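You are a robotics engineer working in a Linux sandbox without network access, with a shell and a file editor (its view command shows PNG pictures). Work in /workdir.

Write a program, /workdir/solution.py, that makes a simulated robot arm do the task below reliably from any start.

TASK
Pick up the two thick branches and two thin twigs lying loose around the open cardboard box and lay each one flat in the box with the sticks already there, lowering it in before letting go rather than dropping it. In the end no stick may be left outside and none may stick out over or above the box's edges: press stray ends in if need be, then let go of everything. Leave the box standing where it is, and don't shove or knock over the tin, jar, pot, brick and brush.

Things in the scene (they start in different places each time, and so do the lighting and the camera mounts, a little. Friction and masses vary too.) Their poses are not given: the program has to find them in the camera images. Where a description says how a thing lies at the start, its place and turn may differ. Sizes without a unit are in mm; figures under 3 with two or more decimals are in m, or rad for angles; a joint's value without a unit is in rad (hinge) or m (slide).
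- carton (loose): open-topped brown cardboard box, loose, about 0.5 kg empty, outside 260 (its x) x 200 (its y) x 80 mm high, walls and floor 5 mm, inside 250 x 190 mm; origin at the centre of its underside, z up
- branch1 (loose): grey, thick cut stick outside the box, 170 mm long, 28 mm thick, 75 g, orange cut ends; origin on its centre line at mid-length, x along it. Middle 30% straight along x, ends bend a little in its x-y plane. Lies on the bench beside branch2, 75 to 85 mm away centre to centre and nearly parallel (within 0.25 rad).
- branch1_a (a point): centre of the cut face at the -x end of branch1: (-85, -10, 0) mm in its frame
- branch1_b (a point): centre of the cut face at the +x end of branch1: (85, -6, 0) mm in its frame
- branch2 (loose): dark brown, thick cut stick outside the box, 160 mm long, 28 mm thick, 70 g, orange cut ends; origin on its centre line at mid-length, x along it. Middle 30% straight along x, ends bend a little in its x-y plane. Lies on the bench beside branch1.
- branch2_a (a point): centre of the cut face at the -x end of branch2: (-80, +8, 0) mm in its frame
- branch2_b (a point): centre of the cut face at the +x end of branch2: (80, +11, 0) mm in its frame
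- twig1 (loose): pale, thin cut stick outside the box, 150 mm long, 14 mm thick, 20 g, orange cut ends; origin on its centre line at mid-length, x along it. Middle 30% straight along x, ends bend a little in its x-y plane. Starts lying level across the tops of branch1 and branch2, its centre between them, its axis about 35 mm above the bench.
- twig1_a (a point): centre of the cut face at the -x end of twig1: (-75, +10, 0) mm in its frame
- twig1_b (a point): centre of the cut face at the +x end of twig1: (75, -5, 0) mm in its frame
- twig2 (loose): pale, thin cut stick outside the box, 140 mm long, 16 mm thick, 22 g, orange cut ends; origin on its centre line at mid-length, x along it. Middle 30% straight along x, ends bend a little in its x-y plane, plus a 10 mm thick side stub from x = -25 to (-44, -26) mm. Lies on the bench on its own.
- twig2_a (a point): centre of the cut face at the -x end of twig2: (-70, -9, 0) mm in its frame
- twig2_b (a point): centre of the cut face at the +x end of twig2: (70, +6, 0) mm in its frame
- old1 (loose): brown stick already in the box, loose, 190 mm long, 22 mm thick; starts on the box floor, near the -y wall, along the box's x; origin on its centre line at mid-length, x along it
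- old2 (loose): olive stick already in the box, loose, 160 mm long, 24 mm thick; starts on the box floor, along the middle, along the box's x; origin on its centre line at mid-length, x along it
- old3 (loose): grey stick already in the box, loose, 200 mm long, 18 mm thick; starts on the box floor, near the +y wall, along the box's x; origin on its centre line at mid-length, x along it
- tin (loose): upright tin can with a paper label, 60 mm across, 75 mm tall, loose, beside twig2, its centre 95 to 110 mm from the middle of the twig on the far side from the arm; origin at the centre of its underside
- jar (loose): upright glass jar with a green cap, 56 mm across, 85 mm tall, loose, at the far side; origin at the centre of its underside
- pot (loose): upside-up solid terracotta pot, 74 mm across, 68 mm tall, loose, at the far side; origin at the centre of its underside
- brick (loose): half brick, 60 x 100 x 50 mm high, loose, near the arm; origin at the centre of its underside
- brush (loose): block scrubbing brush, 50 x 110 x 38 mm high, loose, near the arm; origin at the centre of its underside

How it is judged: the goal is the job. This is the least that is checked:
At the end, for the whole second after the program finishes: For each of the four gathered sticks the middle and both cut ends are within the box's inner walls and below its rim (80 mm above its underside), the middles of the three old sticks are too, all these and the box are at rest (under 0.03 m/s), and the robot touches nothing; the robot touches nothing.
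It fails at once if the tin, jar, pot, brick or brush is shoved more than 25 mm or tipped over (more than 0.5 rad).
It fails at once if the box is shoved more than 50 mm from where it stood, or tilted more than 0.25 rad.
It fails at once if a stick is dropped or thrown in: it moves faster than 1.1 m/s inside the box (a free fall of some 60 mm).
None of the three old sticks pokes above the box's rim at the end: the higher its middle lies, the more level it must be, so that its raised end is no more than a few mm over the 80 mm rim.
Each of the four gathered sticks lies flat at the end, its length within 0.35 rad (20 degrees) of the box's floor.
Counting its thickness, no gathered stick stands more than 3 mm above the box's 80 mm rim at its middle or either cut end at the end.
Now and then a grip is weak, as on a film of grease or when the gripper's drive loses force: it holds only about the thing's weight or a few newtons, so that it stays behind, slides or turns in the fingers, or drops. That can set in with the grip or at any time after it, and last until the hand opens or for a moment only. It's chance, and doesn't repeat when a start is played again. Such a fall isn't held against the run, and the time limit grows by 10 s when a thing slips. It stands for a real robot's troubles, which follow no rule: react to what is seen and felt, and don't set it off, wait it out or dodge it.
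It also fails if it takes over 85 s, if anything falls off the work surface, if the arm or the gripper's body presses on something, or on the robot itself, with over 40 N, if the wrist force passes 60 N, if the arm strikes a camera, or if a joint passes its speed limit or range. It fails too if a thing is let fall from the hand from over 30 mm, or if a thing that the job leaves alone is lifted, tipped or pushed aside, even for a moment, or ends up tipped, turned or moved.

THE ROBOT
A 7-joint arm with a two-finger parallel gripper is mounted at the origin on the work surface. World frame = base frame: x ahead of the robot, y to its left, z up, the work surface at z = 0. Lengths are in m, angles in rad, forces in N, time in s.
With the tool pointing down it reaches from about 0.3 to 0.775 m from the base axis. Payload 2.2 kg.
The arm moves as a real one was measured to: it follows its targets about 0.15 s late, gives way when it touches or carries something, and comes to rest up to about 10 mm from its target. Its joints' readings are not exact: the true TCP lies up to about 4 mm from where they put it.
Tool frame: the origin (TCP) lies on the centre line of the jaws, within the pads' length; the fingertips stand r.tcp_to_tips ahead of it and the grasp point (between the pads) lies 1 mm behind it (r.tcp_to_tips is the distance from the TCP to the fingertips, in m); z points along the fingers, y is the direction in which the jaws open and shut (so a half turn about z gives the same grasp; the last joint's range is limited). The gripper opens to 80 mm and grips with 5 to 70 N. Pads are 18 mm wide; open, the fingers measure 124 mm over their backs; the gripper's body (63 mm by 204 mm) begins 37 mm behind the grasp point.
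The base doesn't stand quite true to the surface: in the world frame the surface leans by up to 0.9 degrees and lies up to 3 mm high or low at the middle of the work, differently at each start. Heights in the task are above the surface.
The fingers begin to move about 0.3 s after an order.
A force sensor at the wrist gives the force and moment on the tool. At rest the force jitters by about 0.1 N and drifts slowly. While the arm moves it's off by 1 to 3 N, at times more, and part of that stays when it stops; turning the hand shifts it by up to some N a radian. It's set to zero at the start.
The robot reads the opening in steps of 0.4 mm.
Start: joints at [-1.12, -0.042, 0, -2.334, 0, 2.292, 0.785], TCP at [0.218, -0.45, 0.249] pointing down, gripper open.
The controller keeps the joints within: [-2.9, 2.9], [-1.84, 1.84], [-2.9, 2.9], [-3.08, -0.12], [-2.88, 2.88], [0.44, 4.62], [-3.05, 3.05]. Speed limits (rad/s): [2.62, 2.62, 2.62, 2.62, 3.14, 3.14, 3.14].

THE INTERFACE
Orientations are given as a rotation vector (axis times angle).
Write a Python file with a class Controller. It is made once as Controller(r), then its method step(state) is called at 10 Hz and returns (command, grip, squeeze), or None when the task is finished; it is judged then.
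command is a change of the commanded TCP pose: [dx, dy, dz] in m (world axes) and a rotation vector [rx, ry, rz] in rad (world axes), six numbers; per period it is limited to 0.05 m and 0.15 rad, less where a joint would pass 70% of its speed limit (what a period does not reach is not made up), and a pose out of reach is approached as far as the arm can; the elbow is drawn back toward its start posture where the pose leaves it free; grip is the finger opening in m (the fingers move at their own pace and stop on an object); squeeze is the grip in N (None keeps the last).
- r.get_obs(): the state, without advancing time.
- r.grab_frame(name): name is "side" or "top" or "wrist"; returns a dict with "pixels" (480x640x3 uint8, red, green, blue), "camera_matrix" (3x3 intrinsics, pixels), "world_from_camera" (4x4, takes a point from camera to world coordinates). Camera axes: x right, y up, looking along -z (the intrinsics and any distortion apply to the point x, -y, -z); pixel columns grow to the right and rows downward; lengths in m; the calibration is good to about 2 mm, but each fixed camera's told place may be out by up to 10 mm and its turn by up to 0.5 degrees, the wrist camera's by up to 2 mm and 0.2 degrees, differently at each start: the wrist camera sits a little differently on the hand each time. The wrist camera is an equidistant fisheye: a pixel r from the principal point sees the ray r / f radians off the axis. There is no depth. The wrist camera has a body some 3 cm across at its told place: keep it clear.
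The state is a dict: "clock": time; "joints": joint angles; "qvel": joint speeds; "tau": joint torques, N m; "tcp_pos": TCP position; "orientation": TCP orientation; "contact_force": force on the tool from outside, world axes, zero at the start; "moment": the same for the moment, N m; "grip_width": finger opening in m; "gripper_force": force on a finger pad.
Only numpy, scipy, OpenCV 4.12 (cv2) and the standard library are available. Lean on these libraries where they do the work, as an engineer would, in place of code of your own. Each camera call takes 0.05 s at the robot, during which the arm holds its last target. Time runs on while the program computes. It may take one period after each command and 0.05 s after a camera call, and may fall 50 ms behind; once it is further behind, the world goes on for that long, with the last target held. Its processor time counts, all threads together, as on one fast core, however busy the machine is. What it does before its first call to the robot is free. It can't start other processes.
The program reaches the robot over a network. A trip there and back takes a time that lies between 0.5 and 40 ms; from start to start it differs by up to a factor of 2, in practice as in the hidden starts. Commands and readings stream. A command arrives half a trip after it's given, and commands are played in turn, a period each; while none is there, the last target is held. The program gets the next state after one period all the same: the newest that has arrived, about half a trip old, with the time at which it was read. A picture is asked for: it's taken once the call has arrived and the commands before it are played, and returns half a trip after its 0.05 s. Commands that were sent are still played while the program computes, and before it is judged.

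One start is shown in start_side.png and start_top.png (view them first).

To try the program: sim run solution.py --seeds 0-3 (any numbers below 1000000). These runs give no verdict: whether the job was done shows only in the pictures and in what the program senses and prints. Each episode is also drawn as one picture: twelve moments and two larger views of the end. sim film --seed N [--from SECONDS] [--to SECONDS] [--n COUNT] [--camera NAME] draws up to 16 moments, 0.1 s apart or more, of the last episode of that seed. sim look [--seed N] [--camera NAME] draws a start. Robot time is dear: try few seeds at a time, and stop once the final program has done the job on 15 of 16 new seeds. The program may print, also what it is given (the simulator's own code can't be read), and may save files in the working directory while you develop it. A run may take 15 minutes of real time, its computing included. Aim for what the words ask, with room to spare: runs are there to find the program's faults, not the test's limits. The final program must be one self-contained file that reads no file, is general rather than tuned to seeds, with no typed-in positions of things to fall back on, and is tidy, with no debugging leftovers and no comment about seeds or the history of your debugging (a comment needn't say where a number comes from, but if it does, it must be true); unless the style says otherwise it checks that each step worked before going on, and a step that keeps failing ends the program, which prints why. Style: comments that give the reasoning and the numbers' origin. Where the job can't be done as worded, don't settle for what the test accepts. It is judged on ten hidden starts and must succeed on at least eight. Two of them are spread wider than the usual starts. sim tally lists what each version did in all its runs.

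View /workdir/start_side.png

View /workdir/start_top.png

```bash
cd /workdir; ls -la; sim --help; sim run --help; sim look --help; sim film --help; nproc; python3 -c "import cv2,scipy,numpy;print(cv2.__version__,scipy.__version__,numpy.__version__)"; python3 -c "import matplotlib"
```

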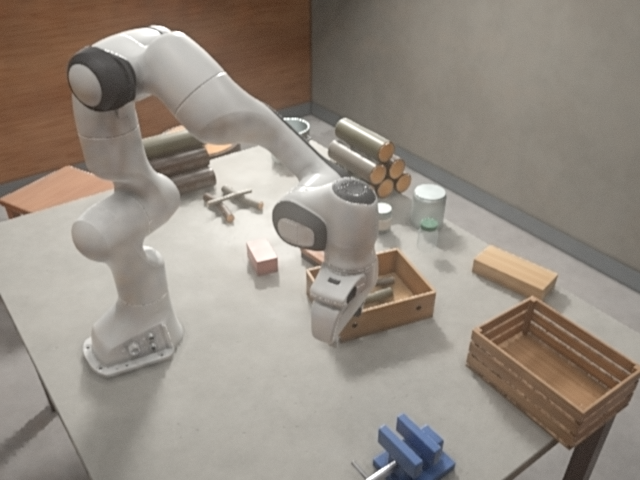

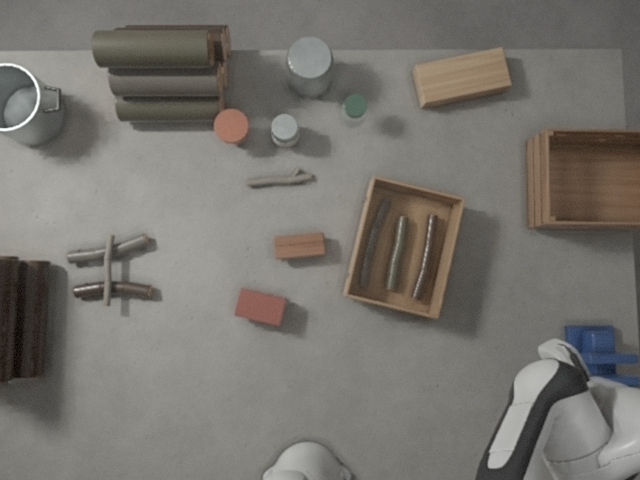

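```text
total 760
drwxr-xr-x  3 agent agent   4096 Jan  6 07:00 .
drwxr-xr-x 23 root  root    4096 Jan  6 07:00 ..
drwxr-xr-x  2 agent agent   4096 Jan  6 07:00 pics
-rw-r--r--  1 agent agent 380493 Jan  1  1970 start_side.png
-rw-r--r--  1 agent agent 382126 Jan  1  1970 start_top.png
usage: sim [-h] {run,look,film,tally} ...

positional arguments:
  {run,look,film,tally}

options:
  -h, --help            show this help message and exit
usage: sim run [-h] [--seeds SEEDS] [--film] program

positional arguments:
  program

options:
  -h, --help     show this help message and exit
  --seeds SEEDS
  --film
usage: sim look [-h] [--seed SEED] [--camera CAMERA]

options:
  -h, --help       show this help message and exit
  --seed SEED
  --camera CAMERA
usage: sim film [-h] [--seed SEED] [--from START] [--to STOP] [--n N]
                [--camera CAMERA]

options:
  -h, --help       show this help message and exit
  --seed SEED
  --from START
  --to STOP
  --n N
  --camera CAMERA
4
4.12.0 1.16.1 2.3.5
Traceback (most recent call last):
  File "<string>", line 1, in <module>
    import matplotlib
ModuleNotFoundError: No module named 'matplotlib'
```

```bash
cd /workdir; for s in 1 2 3; do sim look --seed $s --camera top; done; sim look --seed 1 --camera wrist; sim look --seed 2; ls pics; sim tally
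```

```text
picture: /workdir/pics/look_1.png
picture: /workdir/pics/look_2.png
picture: /workdir/pics/look_3.png
picture: /workdir/pics/look_4.png
picture: /workdir/pics/look_5.png
look_1.png
look_2.png
look_3.png
look_4.png
look_5.png
no runs yet
```

View /workdir/pics/look_1.png

View /workdir/pics/look_2.png

View /workdir/pics/look_3.png

View /workdir/pics/look_4.png

View /workdir/pics/look_5.png

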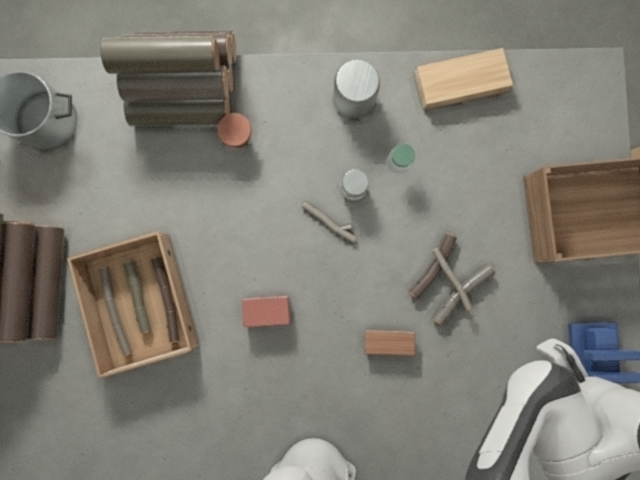

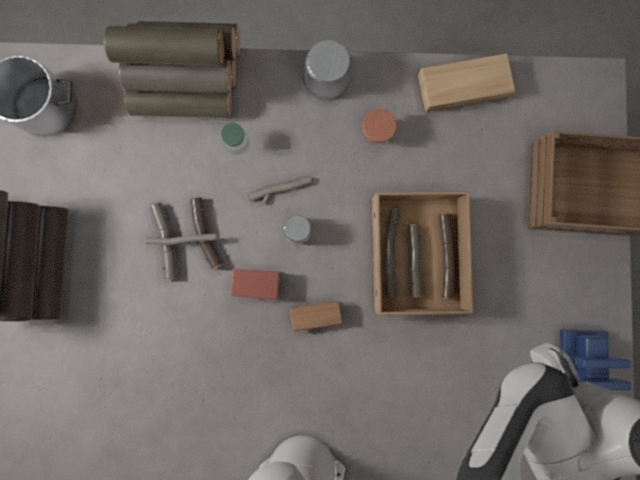

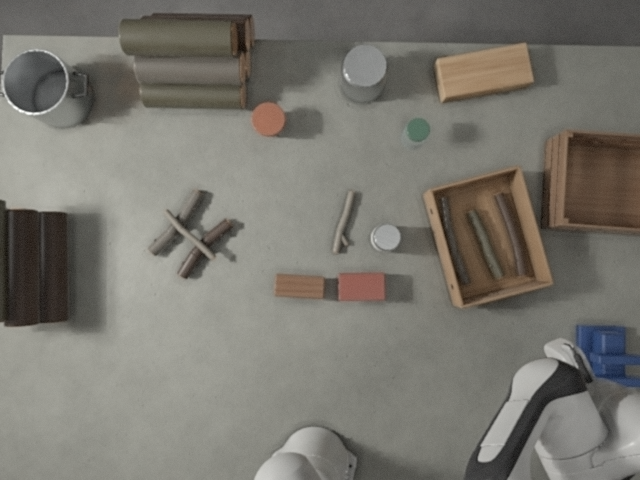

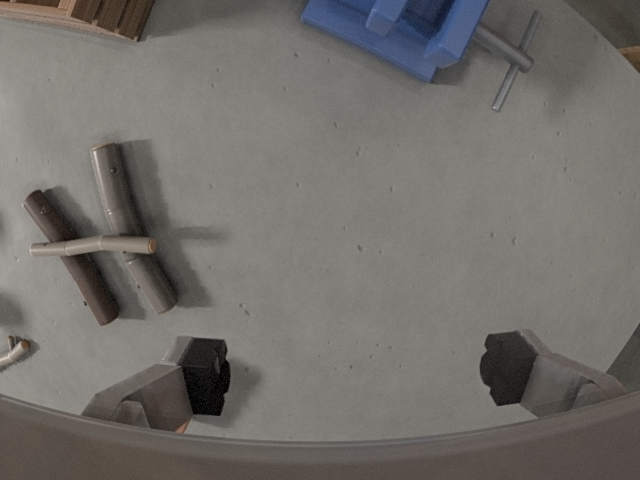

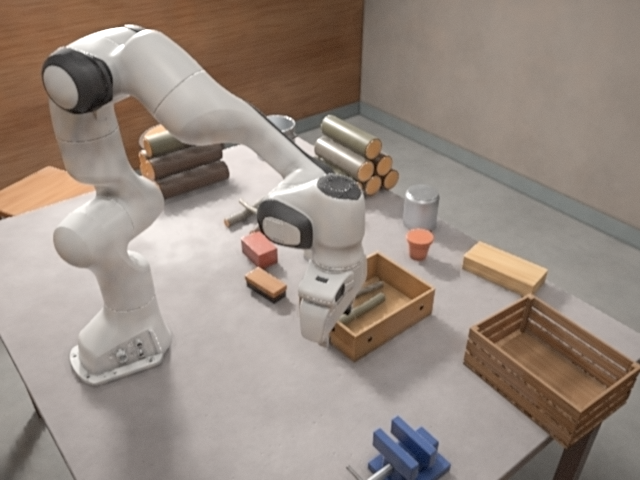

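```bash
cd /workdir; mkdir -p data dev; cat > dev/probe0.py <<'E'
import numpy as np, pickle, os, glob
class Controller:
    def __init__(s,r):
        s.r=r
        n=len(glob.glob('/workdir/data/start_*.pkl'))
        d={k:r.grab_frame(k) for k in ('top','side','wrist')}
        d['obs']=r.get_obs()
        if n==0:
            np.set_printoptions(precision=4,suppress=True)
            print(r.tcp_to_tips)
            print(d['obs'])
            for k in ('top','side','wrist'): print(k,{a:b for a,b in d[k].items() if a!='pixels'})
        pickle.dump(d,open('/workdir/data/start_%03d.pkl'%n,'wb'))
    def step(s,st): return None
E
time sim run dev/probe0.py --seeds 0-0; ls data
```

```text
seed 0: ran (1.46 s)
  peaks (forces smoothed over 0.04 s; joint_speed as a share of its limit): {'wrist_N': 0.04, 'joint_speed': 0.0}
  printed:
    0.008
    {'clock': 0.1583, 'joints': array([-1.1201, -0.0426,  0.0001, -2.3372,  0.    ,  2.2922,  0.7854]), 'qvel': array([ 0.0019,  0.0009, -0.0014, -0.0021,  0.0016, -0.0016, -0.0037]), 'tau': array([ -0.0899, -26.813 ,  -0.1344,  21.425 ,   0.4836,   2.4696,
             0.0357]), 'tcp_pos': array([ 0.2173, -0.449 ,  0.2483]), 'orientation': array([-2.6606,  1.6681,  0.0032]), 'contact_force': array([-0.1846,  0.1322, -0.2161]), 'moment': array([0.0018, 0.003 , 0.    ]), 'gripper_force': 0.0, 'grip_width': 0.080514}
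    top {'camera_matrix': array([[535.02  ,   0.    , 322.6843],
           [  0.    , 535.02  , 237.6702],
           [  0.    ,   0.    ,   1.    ]]), 'world_from_camera': array([[-0.0102,  0.9977, -0.0665,  0.4363],
           [-0.9999, -0.0106, -0.0058, -0.0447],
           [-0.0065,  0.0664,  0.9978,  1.1952],
           [ 0.    ,  0.    ,  0.    ,  1.    ]])}
    side {'camera_matrix': array([[611.2522,   0.    , 326.4571],
           [  0.    , 611.2522, 252.9642],
           [  0.    ,   0.    ,   1.    ]]), 'world_from_camera': array([[ 0.7944,  0.3421, -0.5019, -0.302 ],
           [-0.6074,  0.4455, -0.6577, -1.0981],
           [-0.0014,  0.8273,  0.5617,  0.9573],
           [ 0.    ,  0.    ,  0.    ,  1.    ]])}
    wrist {'camera_matrix': array([[371.6483,   0.    , 316.6609],
           [  0.    , 371.6483, 241.8586],
           [  0.    ,   0.    ,   1.    ]]), 'world_from_camera': array([[-0.9002,  0.4144,  0.1339,  0.2586],
           [-0.4355, -0.8562, -0.2781, -0.5012],
           [-0.0006, -0.3087,  0.9512,  0.3324],
           [ 0.    ,  0.    ,  0.    ,  1.    ]])}
1 run
start_000.pkl

real	0m2.989s
user	0m0.025s
sys	0m0.004s
```

```bash
cd /workdir; time sim run dev/probe0.py --seeds 1-23 | grep -v peaks | tail -5; ls data; cat > dev/mos.py <<'E'
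import pickle,glob,cv2,numpy as np
ds=[pickle.load(open(f,'rb')) for f in sorted(glob.glob('data/start_*.pkl'))]
for k in range(2):
    ims=[d['top']['pixels'][60:400,:,::-1].copy() for d in ds[k*12:k*12+12]]
    for i,m in enumerate(ims): cv2.putText(m,str(k*12+i),(5,330),0,0.8,(0,255,255),2)
    cv2.imwrite('pics/m%d.png'%k,np.vstack([np.hstack(ims[i:i+3]) for i in range(0,12,3)]))
E
python3 dev/mos.py
```

View /workdir/pics/m0.png

View /workdir/pics/m1.png

```text
seed 20: ran (1.46 s)
seed 21: ran (1.46 s)
seed 22: ran (1.46 s)
seed 23: ran (1.46 s)
23 run
start_000.pkl
start_001.pkl
start_002.pkl
start_003.pkl
start_004.pkl
start_005.pkl
start_006.pkl

real	0m21.553s
user	0m0.032s
sys	0m0.000s
Traceback (most recent call last):
  File "/workdir/dev/mos.py", line 6, in <module>
    cv2.imwrite('pics/m%d.png'%k,np.vstack([np.hstack(ims[i:i+3]) for i in range(0,12,3)]))
                                            ~~~~~~~~~^^^^^^^^^^^^
ValueError: need at least one array to concatenate
```

```text
The path /workdir/pics/m0.png does not exist. Please provide a valid path.
```

```text
The path /workdir/pics/m1.png does not exist. Please provide a valid path.
```

```bash
cd /workdir; rm data/start_00[1-9].pkl; for s in $(seq 1 23); do sim run dev/probe0.py --seeds $s-$s >/dev/null; done; ls data | wc -l; python3 dev/mos.py
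```

View /workdir/pics/m0.png

View /workdir/pics/m1.png

```text
24
```

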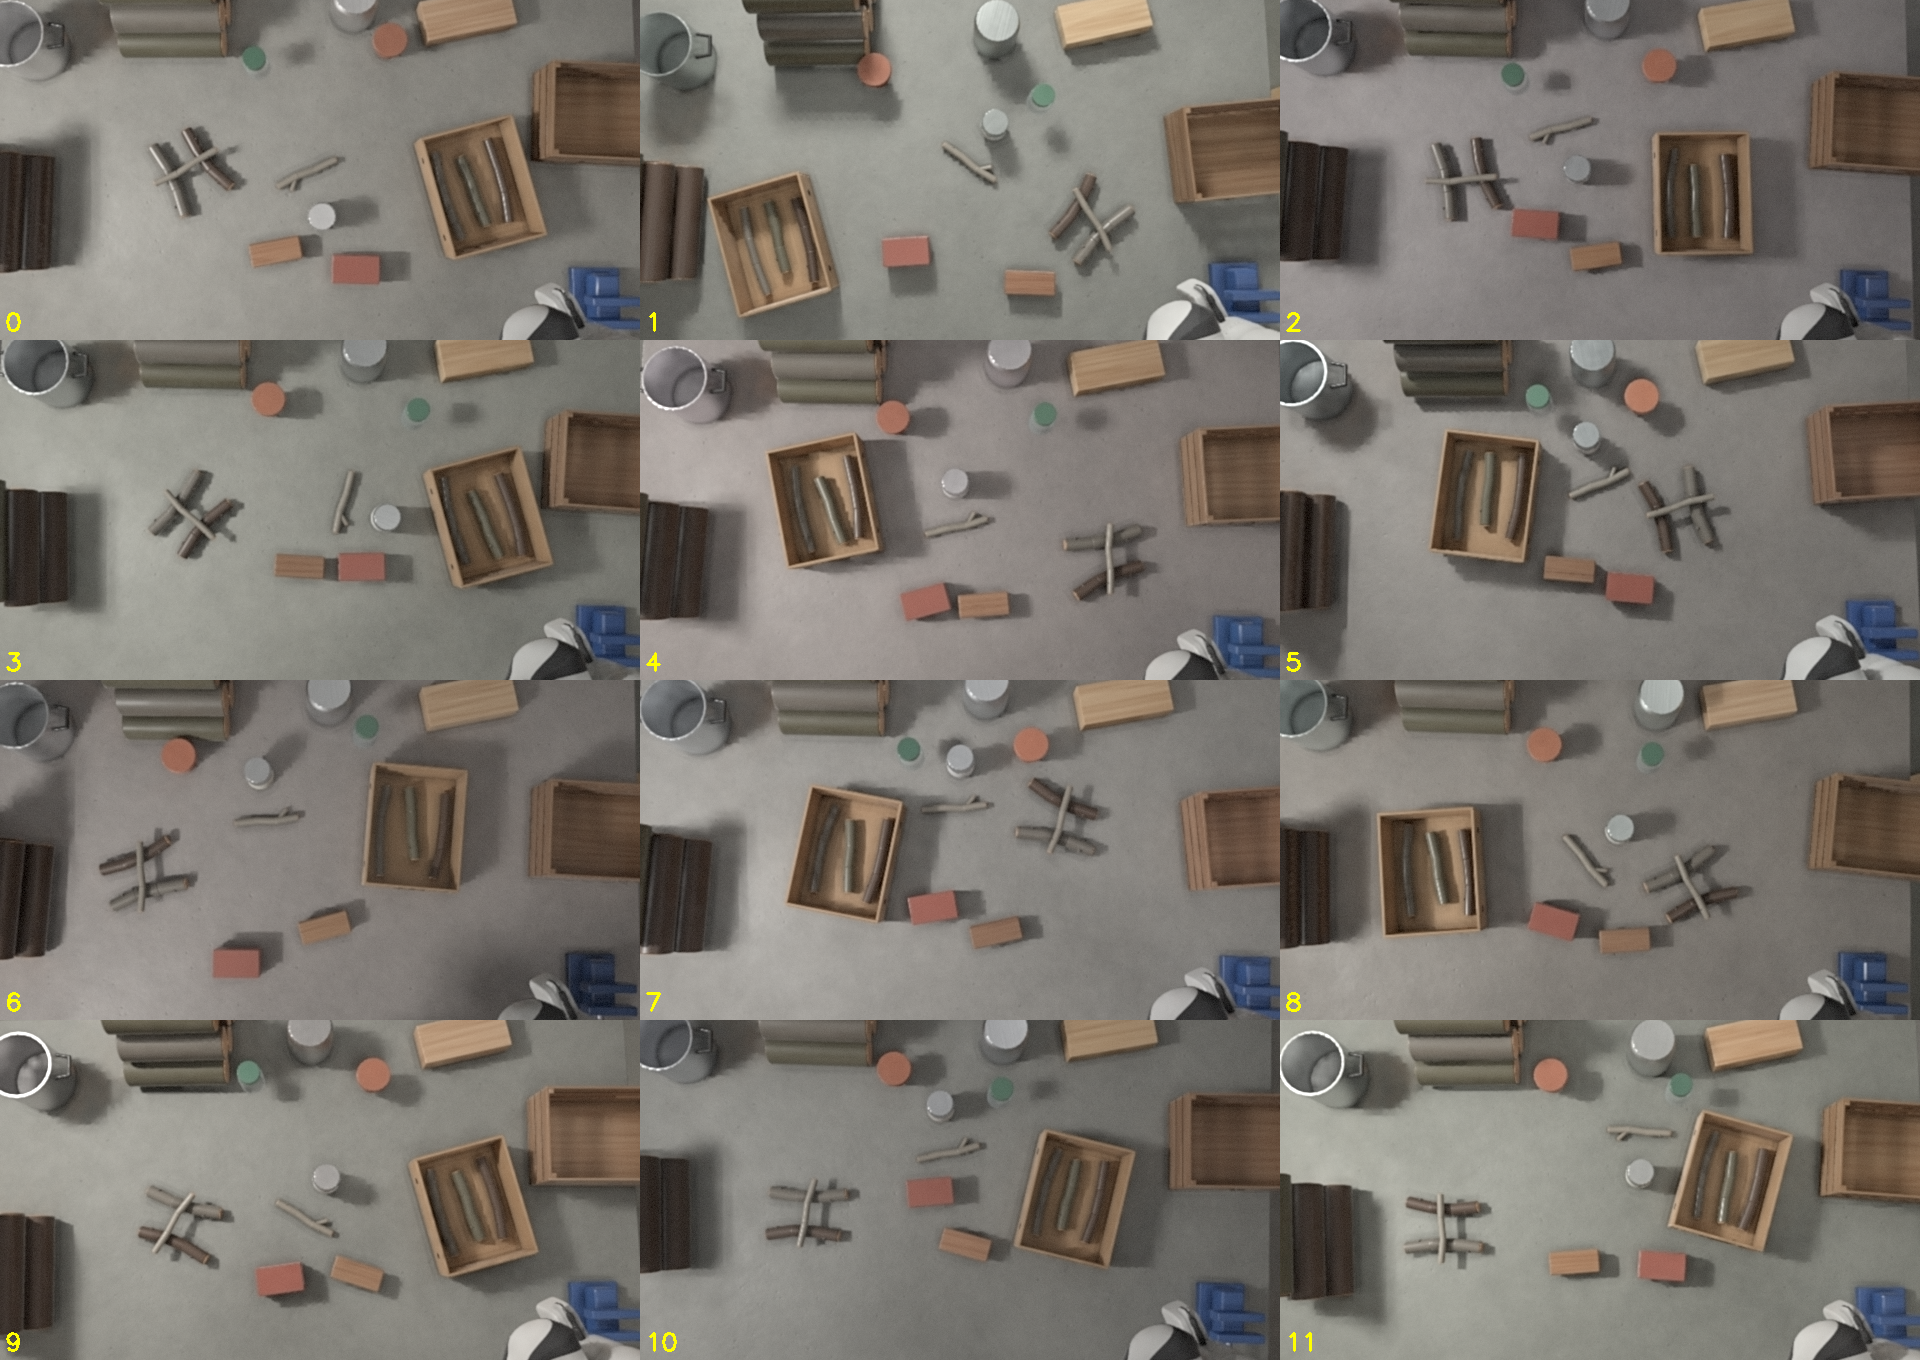

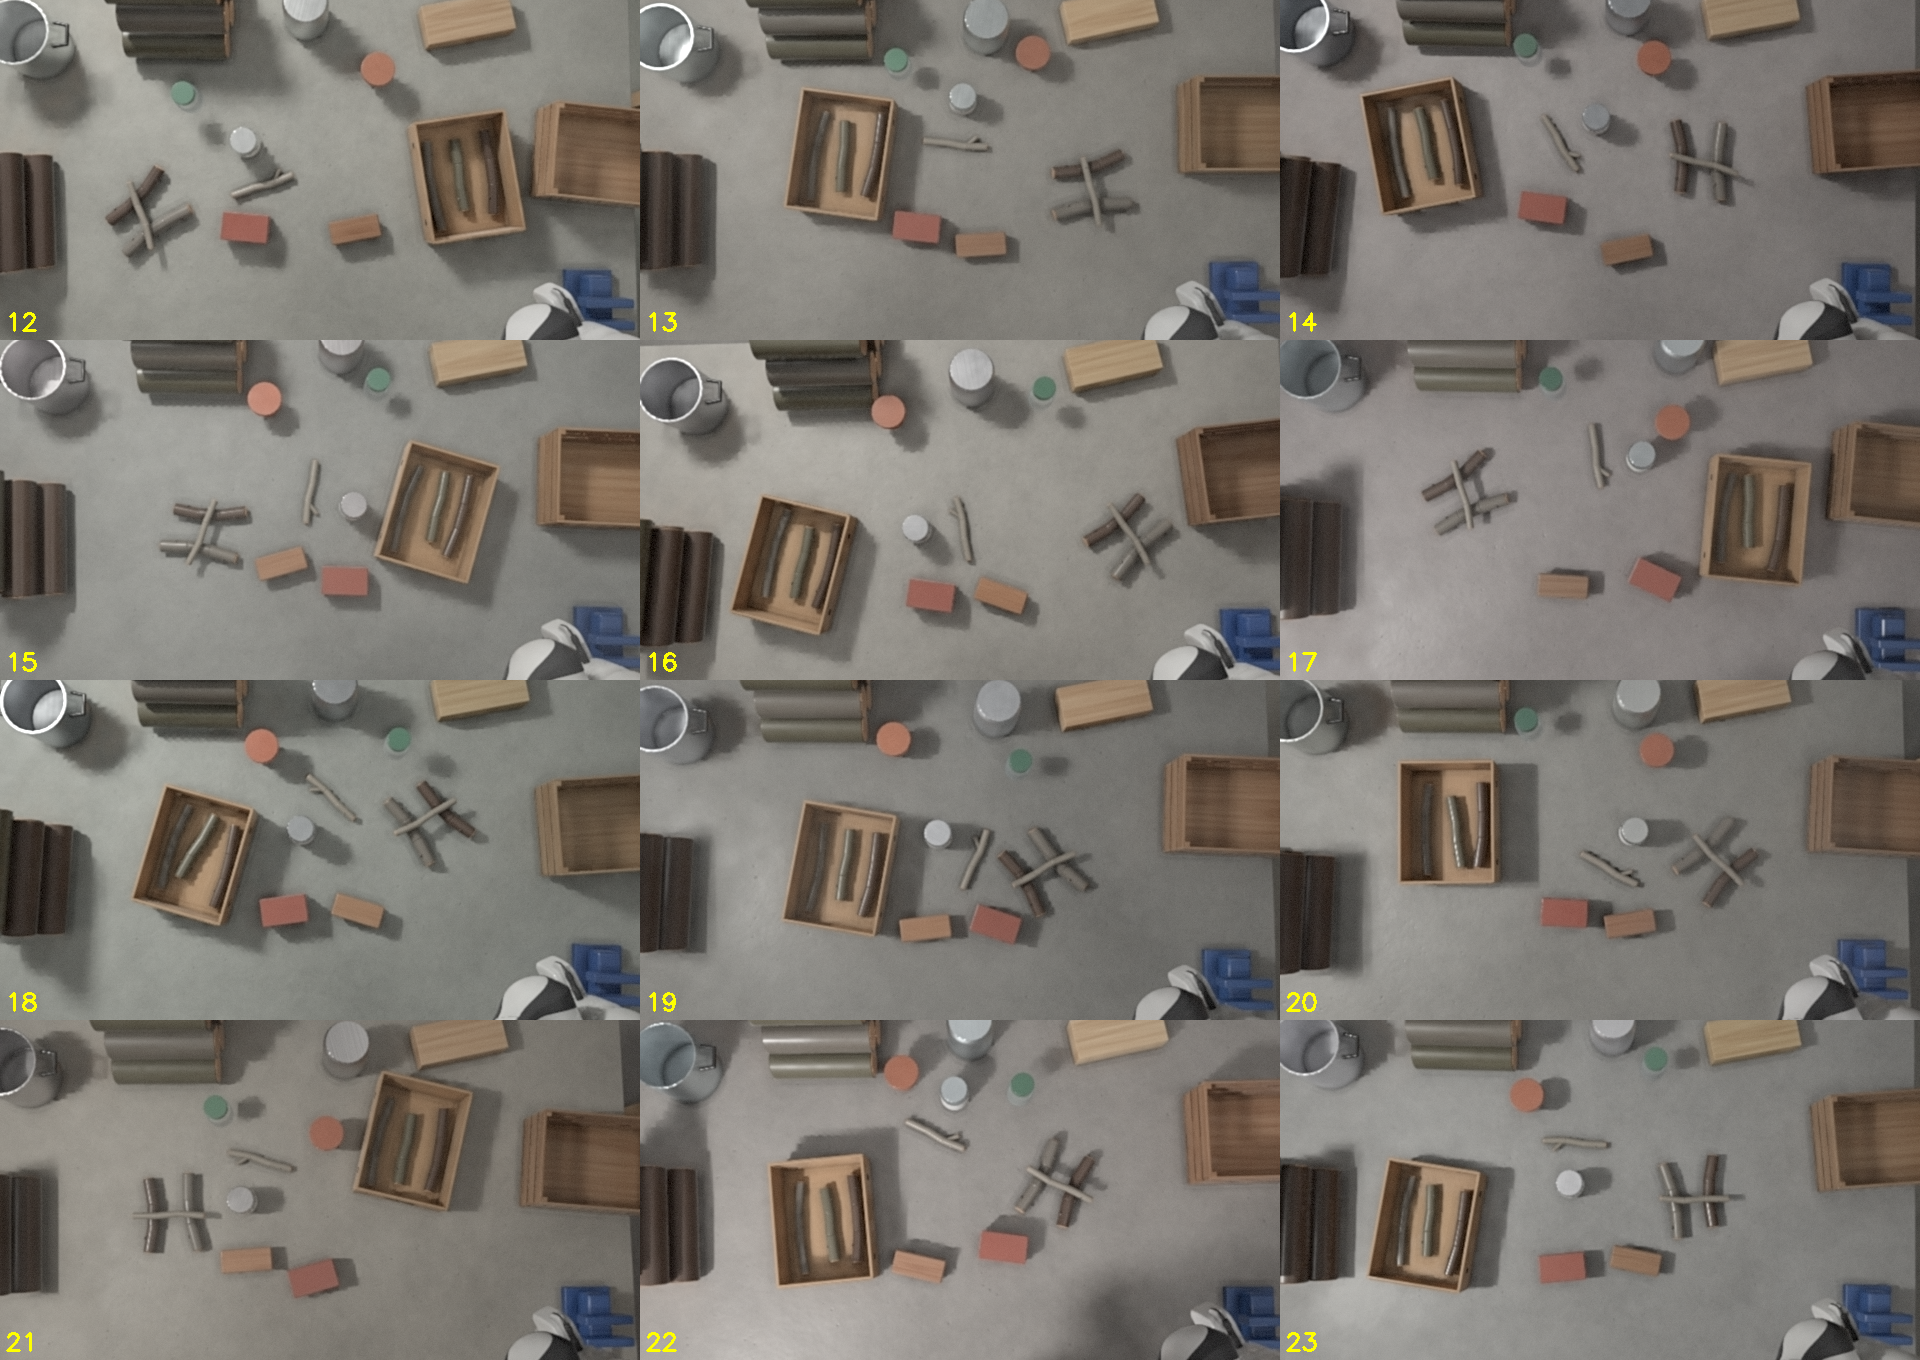

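```bash
cd /workdir; cat > dev/chroma.py <<'E'
import pickle,glob,cv2,numpy as np
ds=[pickle.load(open(f,'rb')) for f in sorted(glob.glob('data/start_*.pkl'))]
rows=[]
for i,(x,y) in ((2,(120,150)),(6,(80,130)),(20,(290,150)),(22,(250,140))):
    p=ds[i]['top']['pixels'].astype(np.float32)
    L=np.log(cv2.GaussianBlur(p,(0,0),0.8)+4)
    c=L[...,0]-L[...,2]; c-=np.median(c)
    g=L[...,1]-(L[...,0]+L[...,2])/2; g-=np.median(g)
    f=lambda a:cv2.resize(a[y:y+150,x:x+210],None,fx=3,fy=3,interpolation=cv2.INTER_CUBIC)
    gr=lambda a:cv2.cvtColor(np.clip(a,0,255).astype(np.uint8),cv2.COLOR_GRAY2BGR)
    rows.append(np.hstack([f(np.clip(p[...,::-1]*1.4,0,255).astype(np.uint8)),gr(f(c)*600+80),gr(f(g)*1000+128)]))
cv2.imwrite('pics/c.png',np.vstack(rows))
for d in ds[:8]:
    print(np.round(d['top']['camera_matrix'][[0,0,1],[0,2,2]]),np.round(d['top']['world_from_camera'][:3,3],3))
from scipy.spatial.transform import Rotation as R
for d in ds[:5]:
    o=d['obs'];Rt=R.from_rotvec(o['orientation']).as_matrix();T=d['wrist']['world_from_camera']
    print(np.round(Rt.T@(T[:3,3]-o['tcp_pos']),4),np.round(Rt.T@T[:3,2],3),np.round(Rt.T@T[:3,0],3),d['wrist']['camera_matrix'][0,0])
E
python3 dev/chroma.py
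```

View /workdir/pics/c.png

```text
[535. 323. 238.] [ 0.436 -0.045  1.195]
[535. 323. 238.] [ 0.429 -0.022  1.211]
[535. 323. 238.] [ 0.425 -0.02   1.22 ]
[535. 323. 238.] [ 0.423 -0.029  1.217]
[535. 323. 238.] [ 0.426 -0.033  1.216]
[535. 323. 238.] [ 0.426 -0.028  1.2  ]
[535. 323. 238.] [ 0.464 -0.04   1.209]
[535. 323. 238.] [ 0.401 -0.049  1.196]
[ 0.0647 -0.0144 -0.0842] [ 0.306  0.001 -0.952] [-0.     1.     0.001] 371.64829954431775
[ 0.0647 -0.0144 -0.0842] [ 0.306  0.001 -0.952] [-0.     1.     0.001] 371.64829954431775
[ 0.0647 -0.0144 -0.0842] [ 0.306  0.001 -0.952] [-0.     1.     0.001] 371.64829954431775
[ 0.0647 -0.0144 -0.0842] [ 0.306  0.001 -0.952] [-0.     1.     0.001] 371.64829954431775
[ 0.0647 -0.0144 -0.0842] [ 0.306  0.001 -0.952] [-0.     1.     0.001] 371.64829954431775
```

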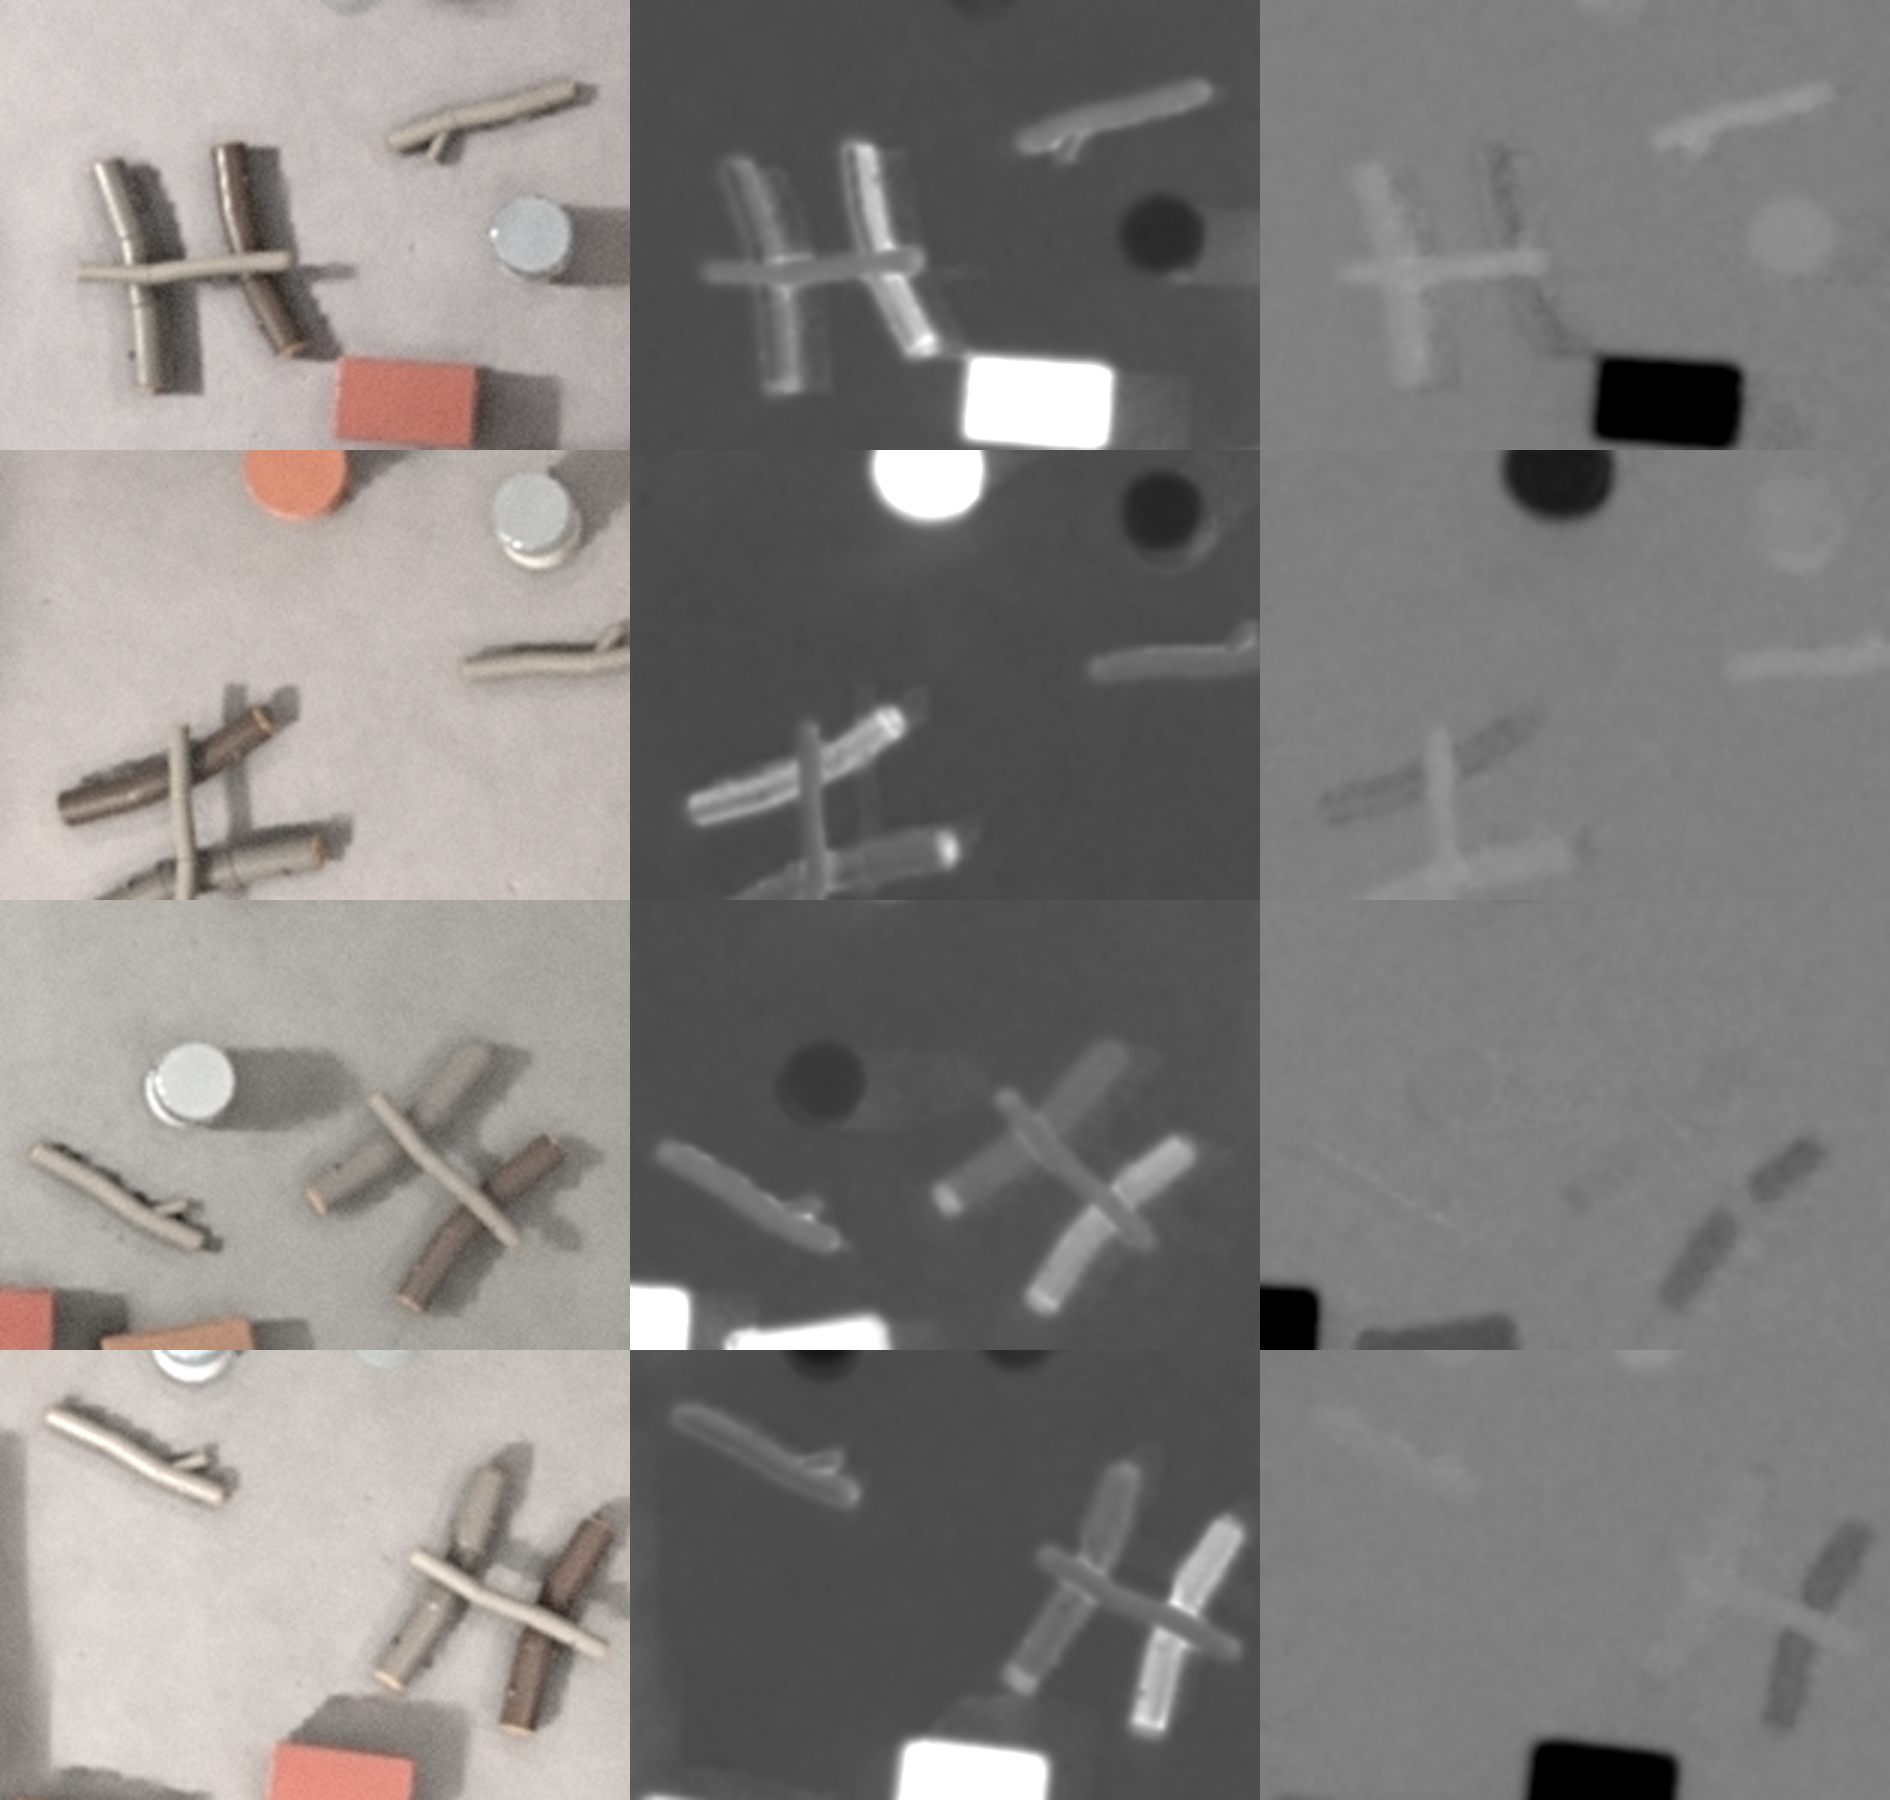

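```bash
cd /workdir; cat > dev/stats.py <<'E'
import pickle,glob,cv2,numpy as np
ds=[pickle.load(open(f,'rb')) for f in sorted(glob.glob('data/start_*.pkl'))]
rows=[]
for i in (0,6,14,21,22,18):
    p=ds[i]['top']['pixels'].astype(np.float32)
    L=np.log(cv2.GaussianBlur(p,(0,0),0.8)+4)
    c=L[...,0]-L[...,2]; c-=np.median(c)
    g=L[...,1]-(L[...,0]+L[...,2])/2; g-=np.median(g)
    l=L.mean(2); l-=np.median(l)
    gr=lambda a:cv2.applyColorMap(np.clip(a,0,255).astype(np.uint8),cv2.COLORMAP_TURBO)
    rows.append(np.hstack([gr(c*255+50),gr(c*1200+128),gr(g*600+128)])[70:400])
cv2.imwrite('pics/c.png',np.vstack(rows))
cv2.imwrite('pics/bar.png',gr(np.tile(np.arange(256),(20,1))))
for name,(u,v) in dict(tin=(321,276),jar=(254,118),pot=(389,100),brick=(355,328),brush=(275,311),floor=(480,215),rim=(530,240),crate=(600,180),logs=(20,270),olive=(170,105)).items():
    p=ds[0]['top']['pixels'].astype(np.float32);L=np.log(cv2.GaussianBlur(p,(0,0),0.8)+4);L-=np.median(L,axis=(0,1));a=L[v,u]
    print(name,np.round([a[0]-a[2],a[1]-(a[0]+a[2])/2,a.mean()],2))
E
python3 dev/stats.py
```

View /workdir/pics/c.png

```text
tin [-0.08 -0.01  0.35]
jar [-0.21  0.2  -0.24]
pot [ 0.44 -0.1  -0.15]
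brick [ 0.43 -0.17 -0.15]
brush [ 0.37 -0.03  0.02]
floor [ 0.33  0.01 -0.14]
rim [ 0.23 -0.   -0.02]
crate [ 0.39 -0.   -0.51]
logs [ 0.28 -0.04 -1.25]
olive [ 0.06  0.04 -0.11]
```

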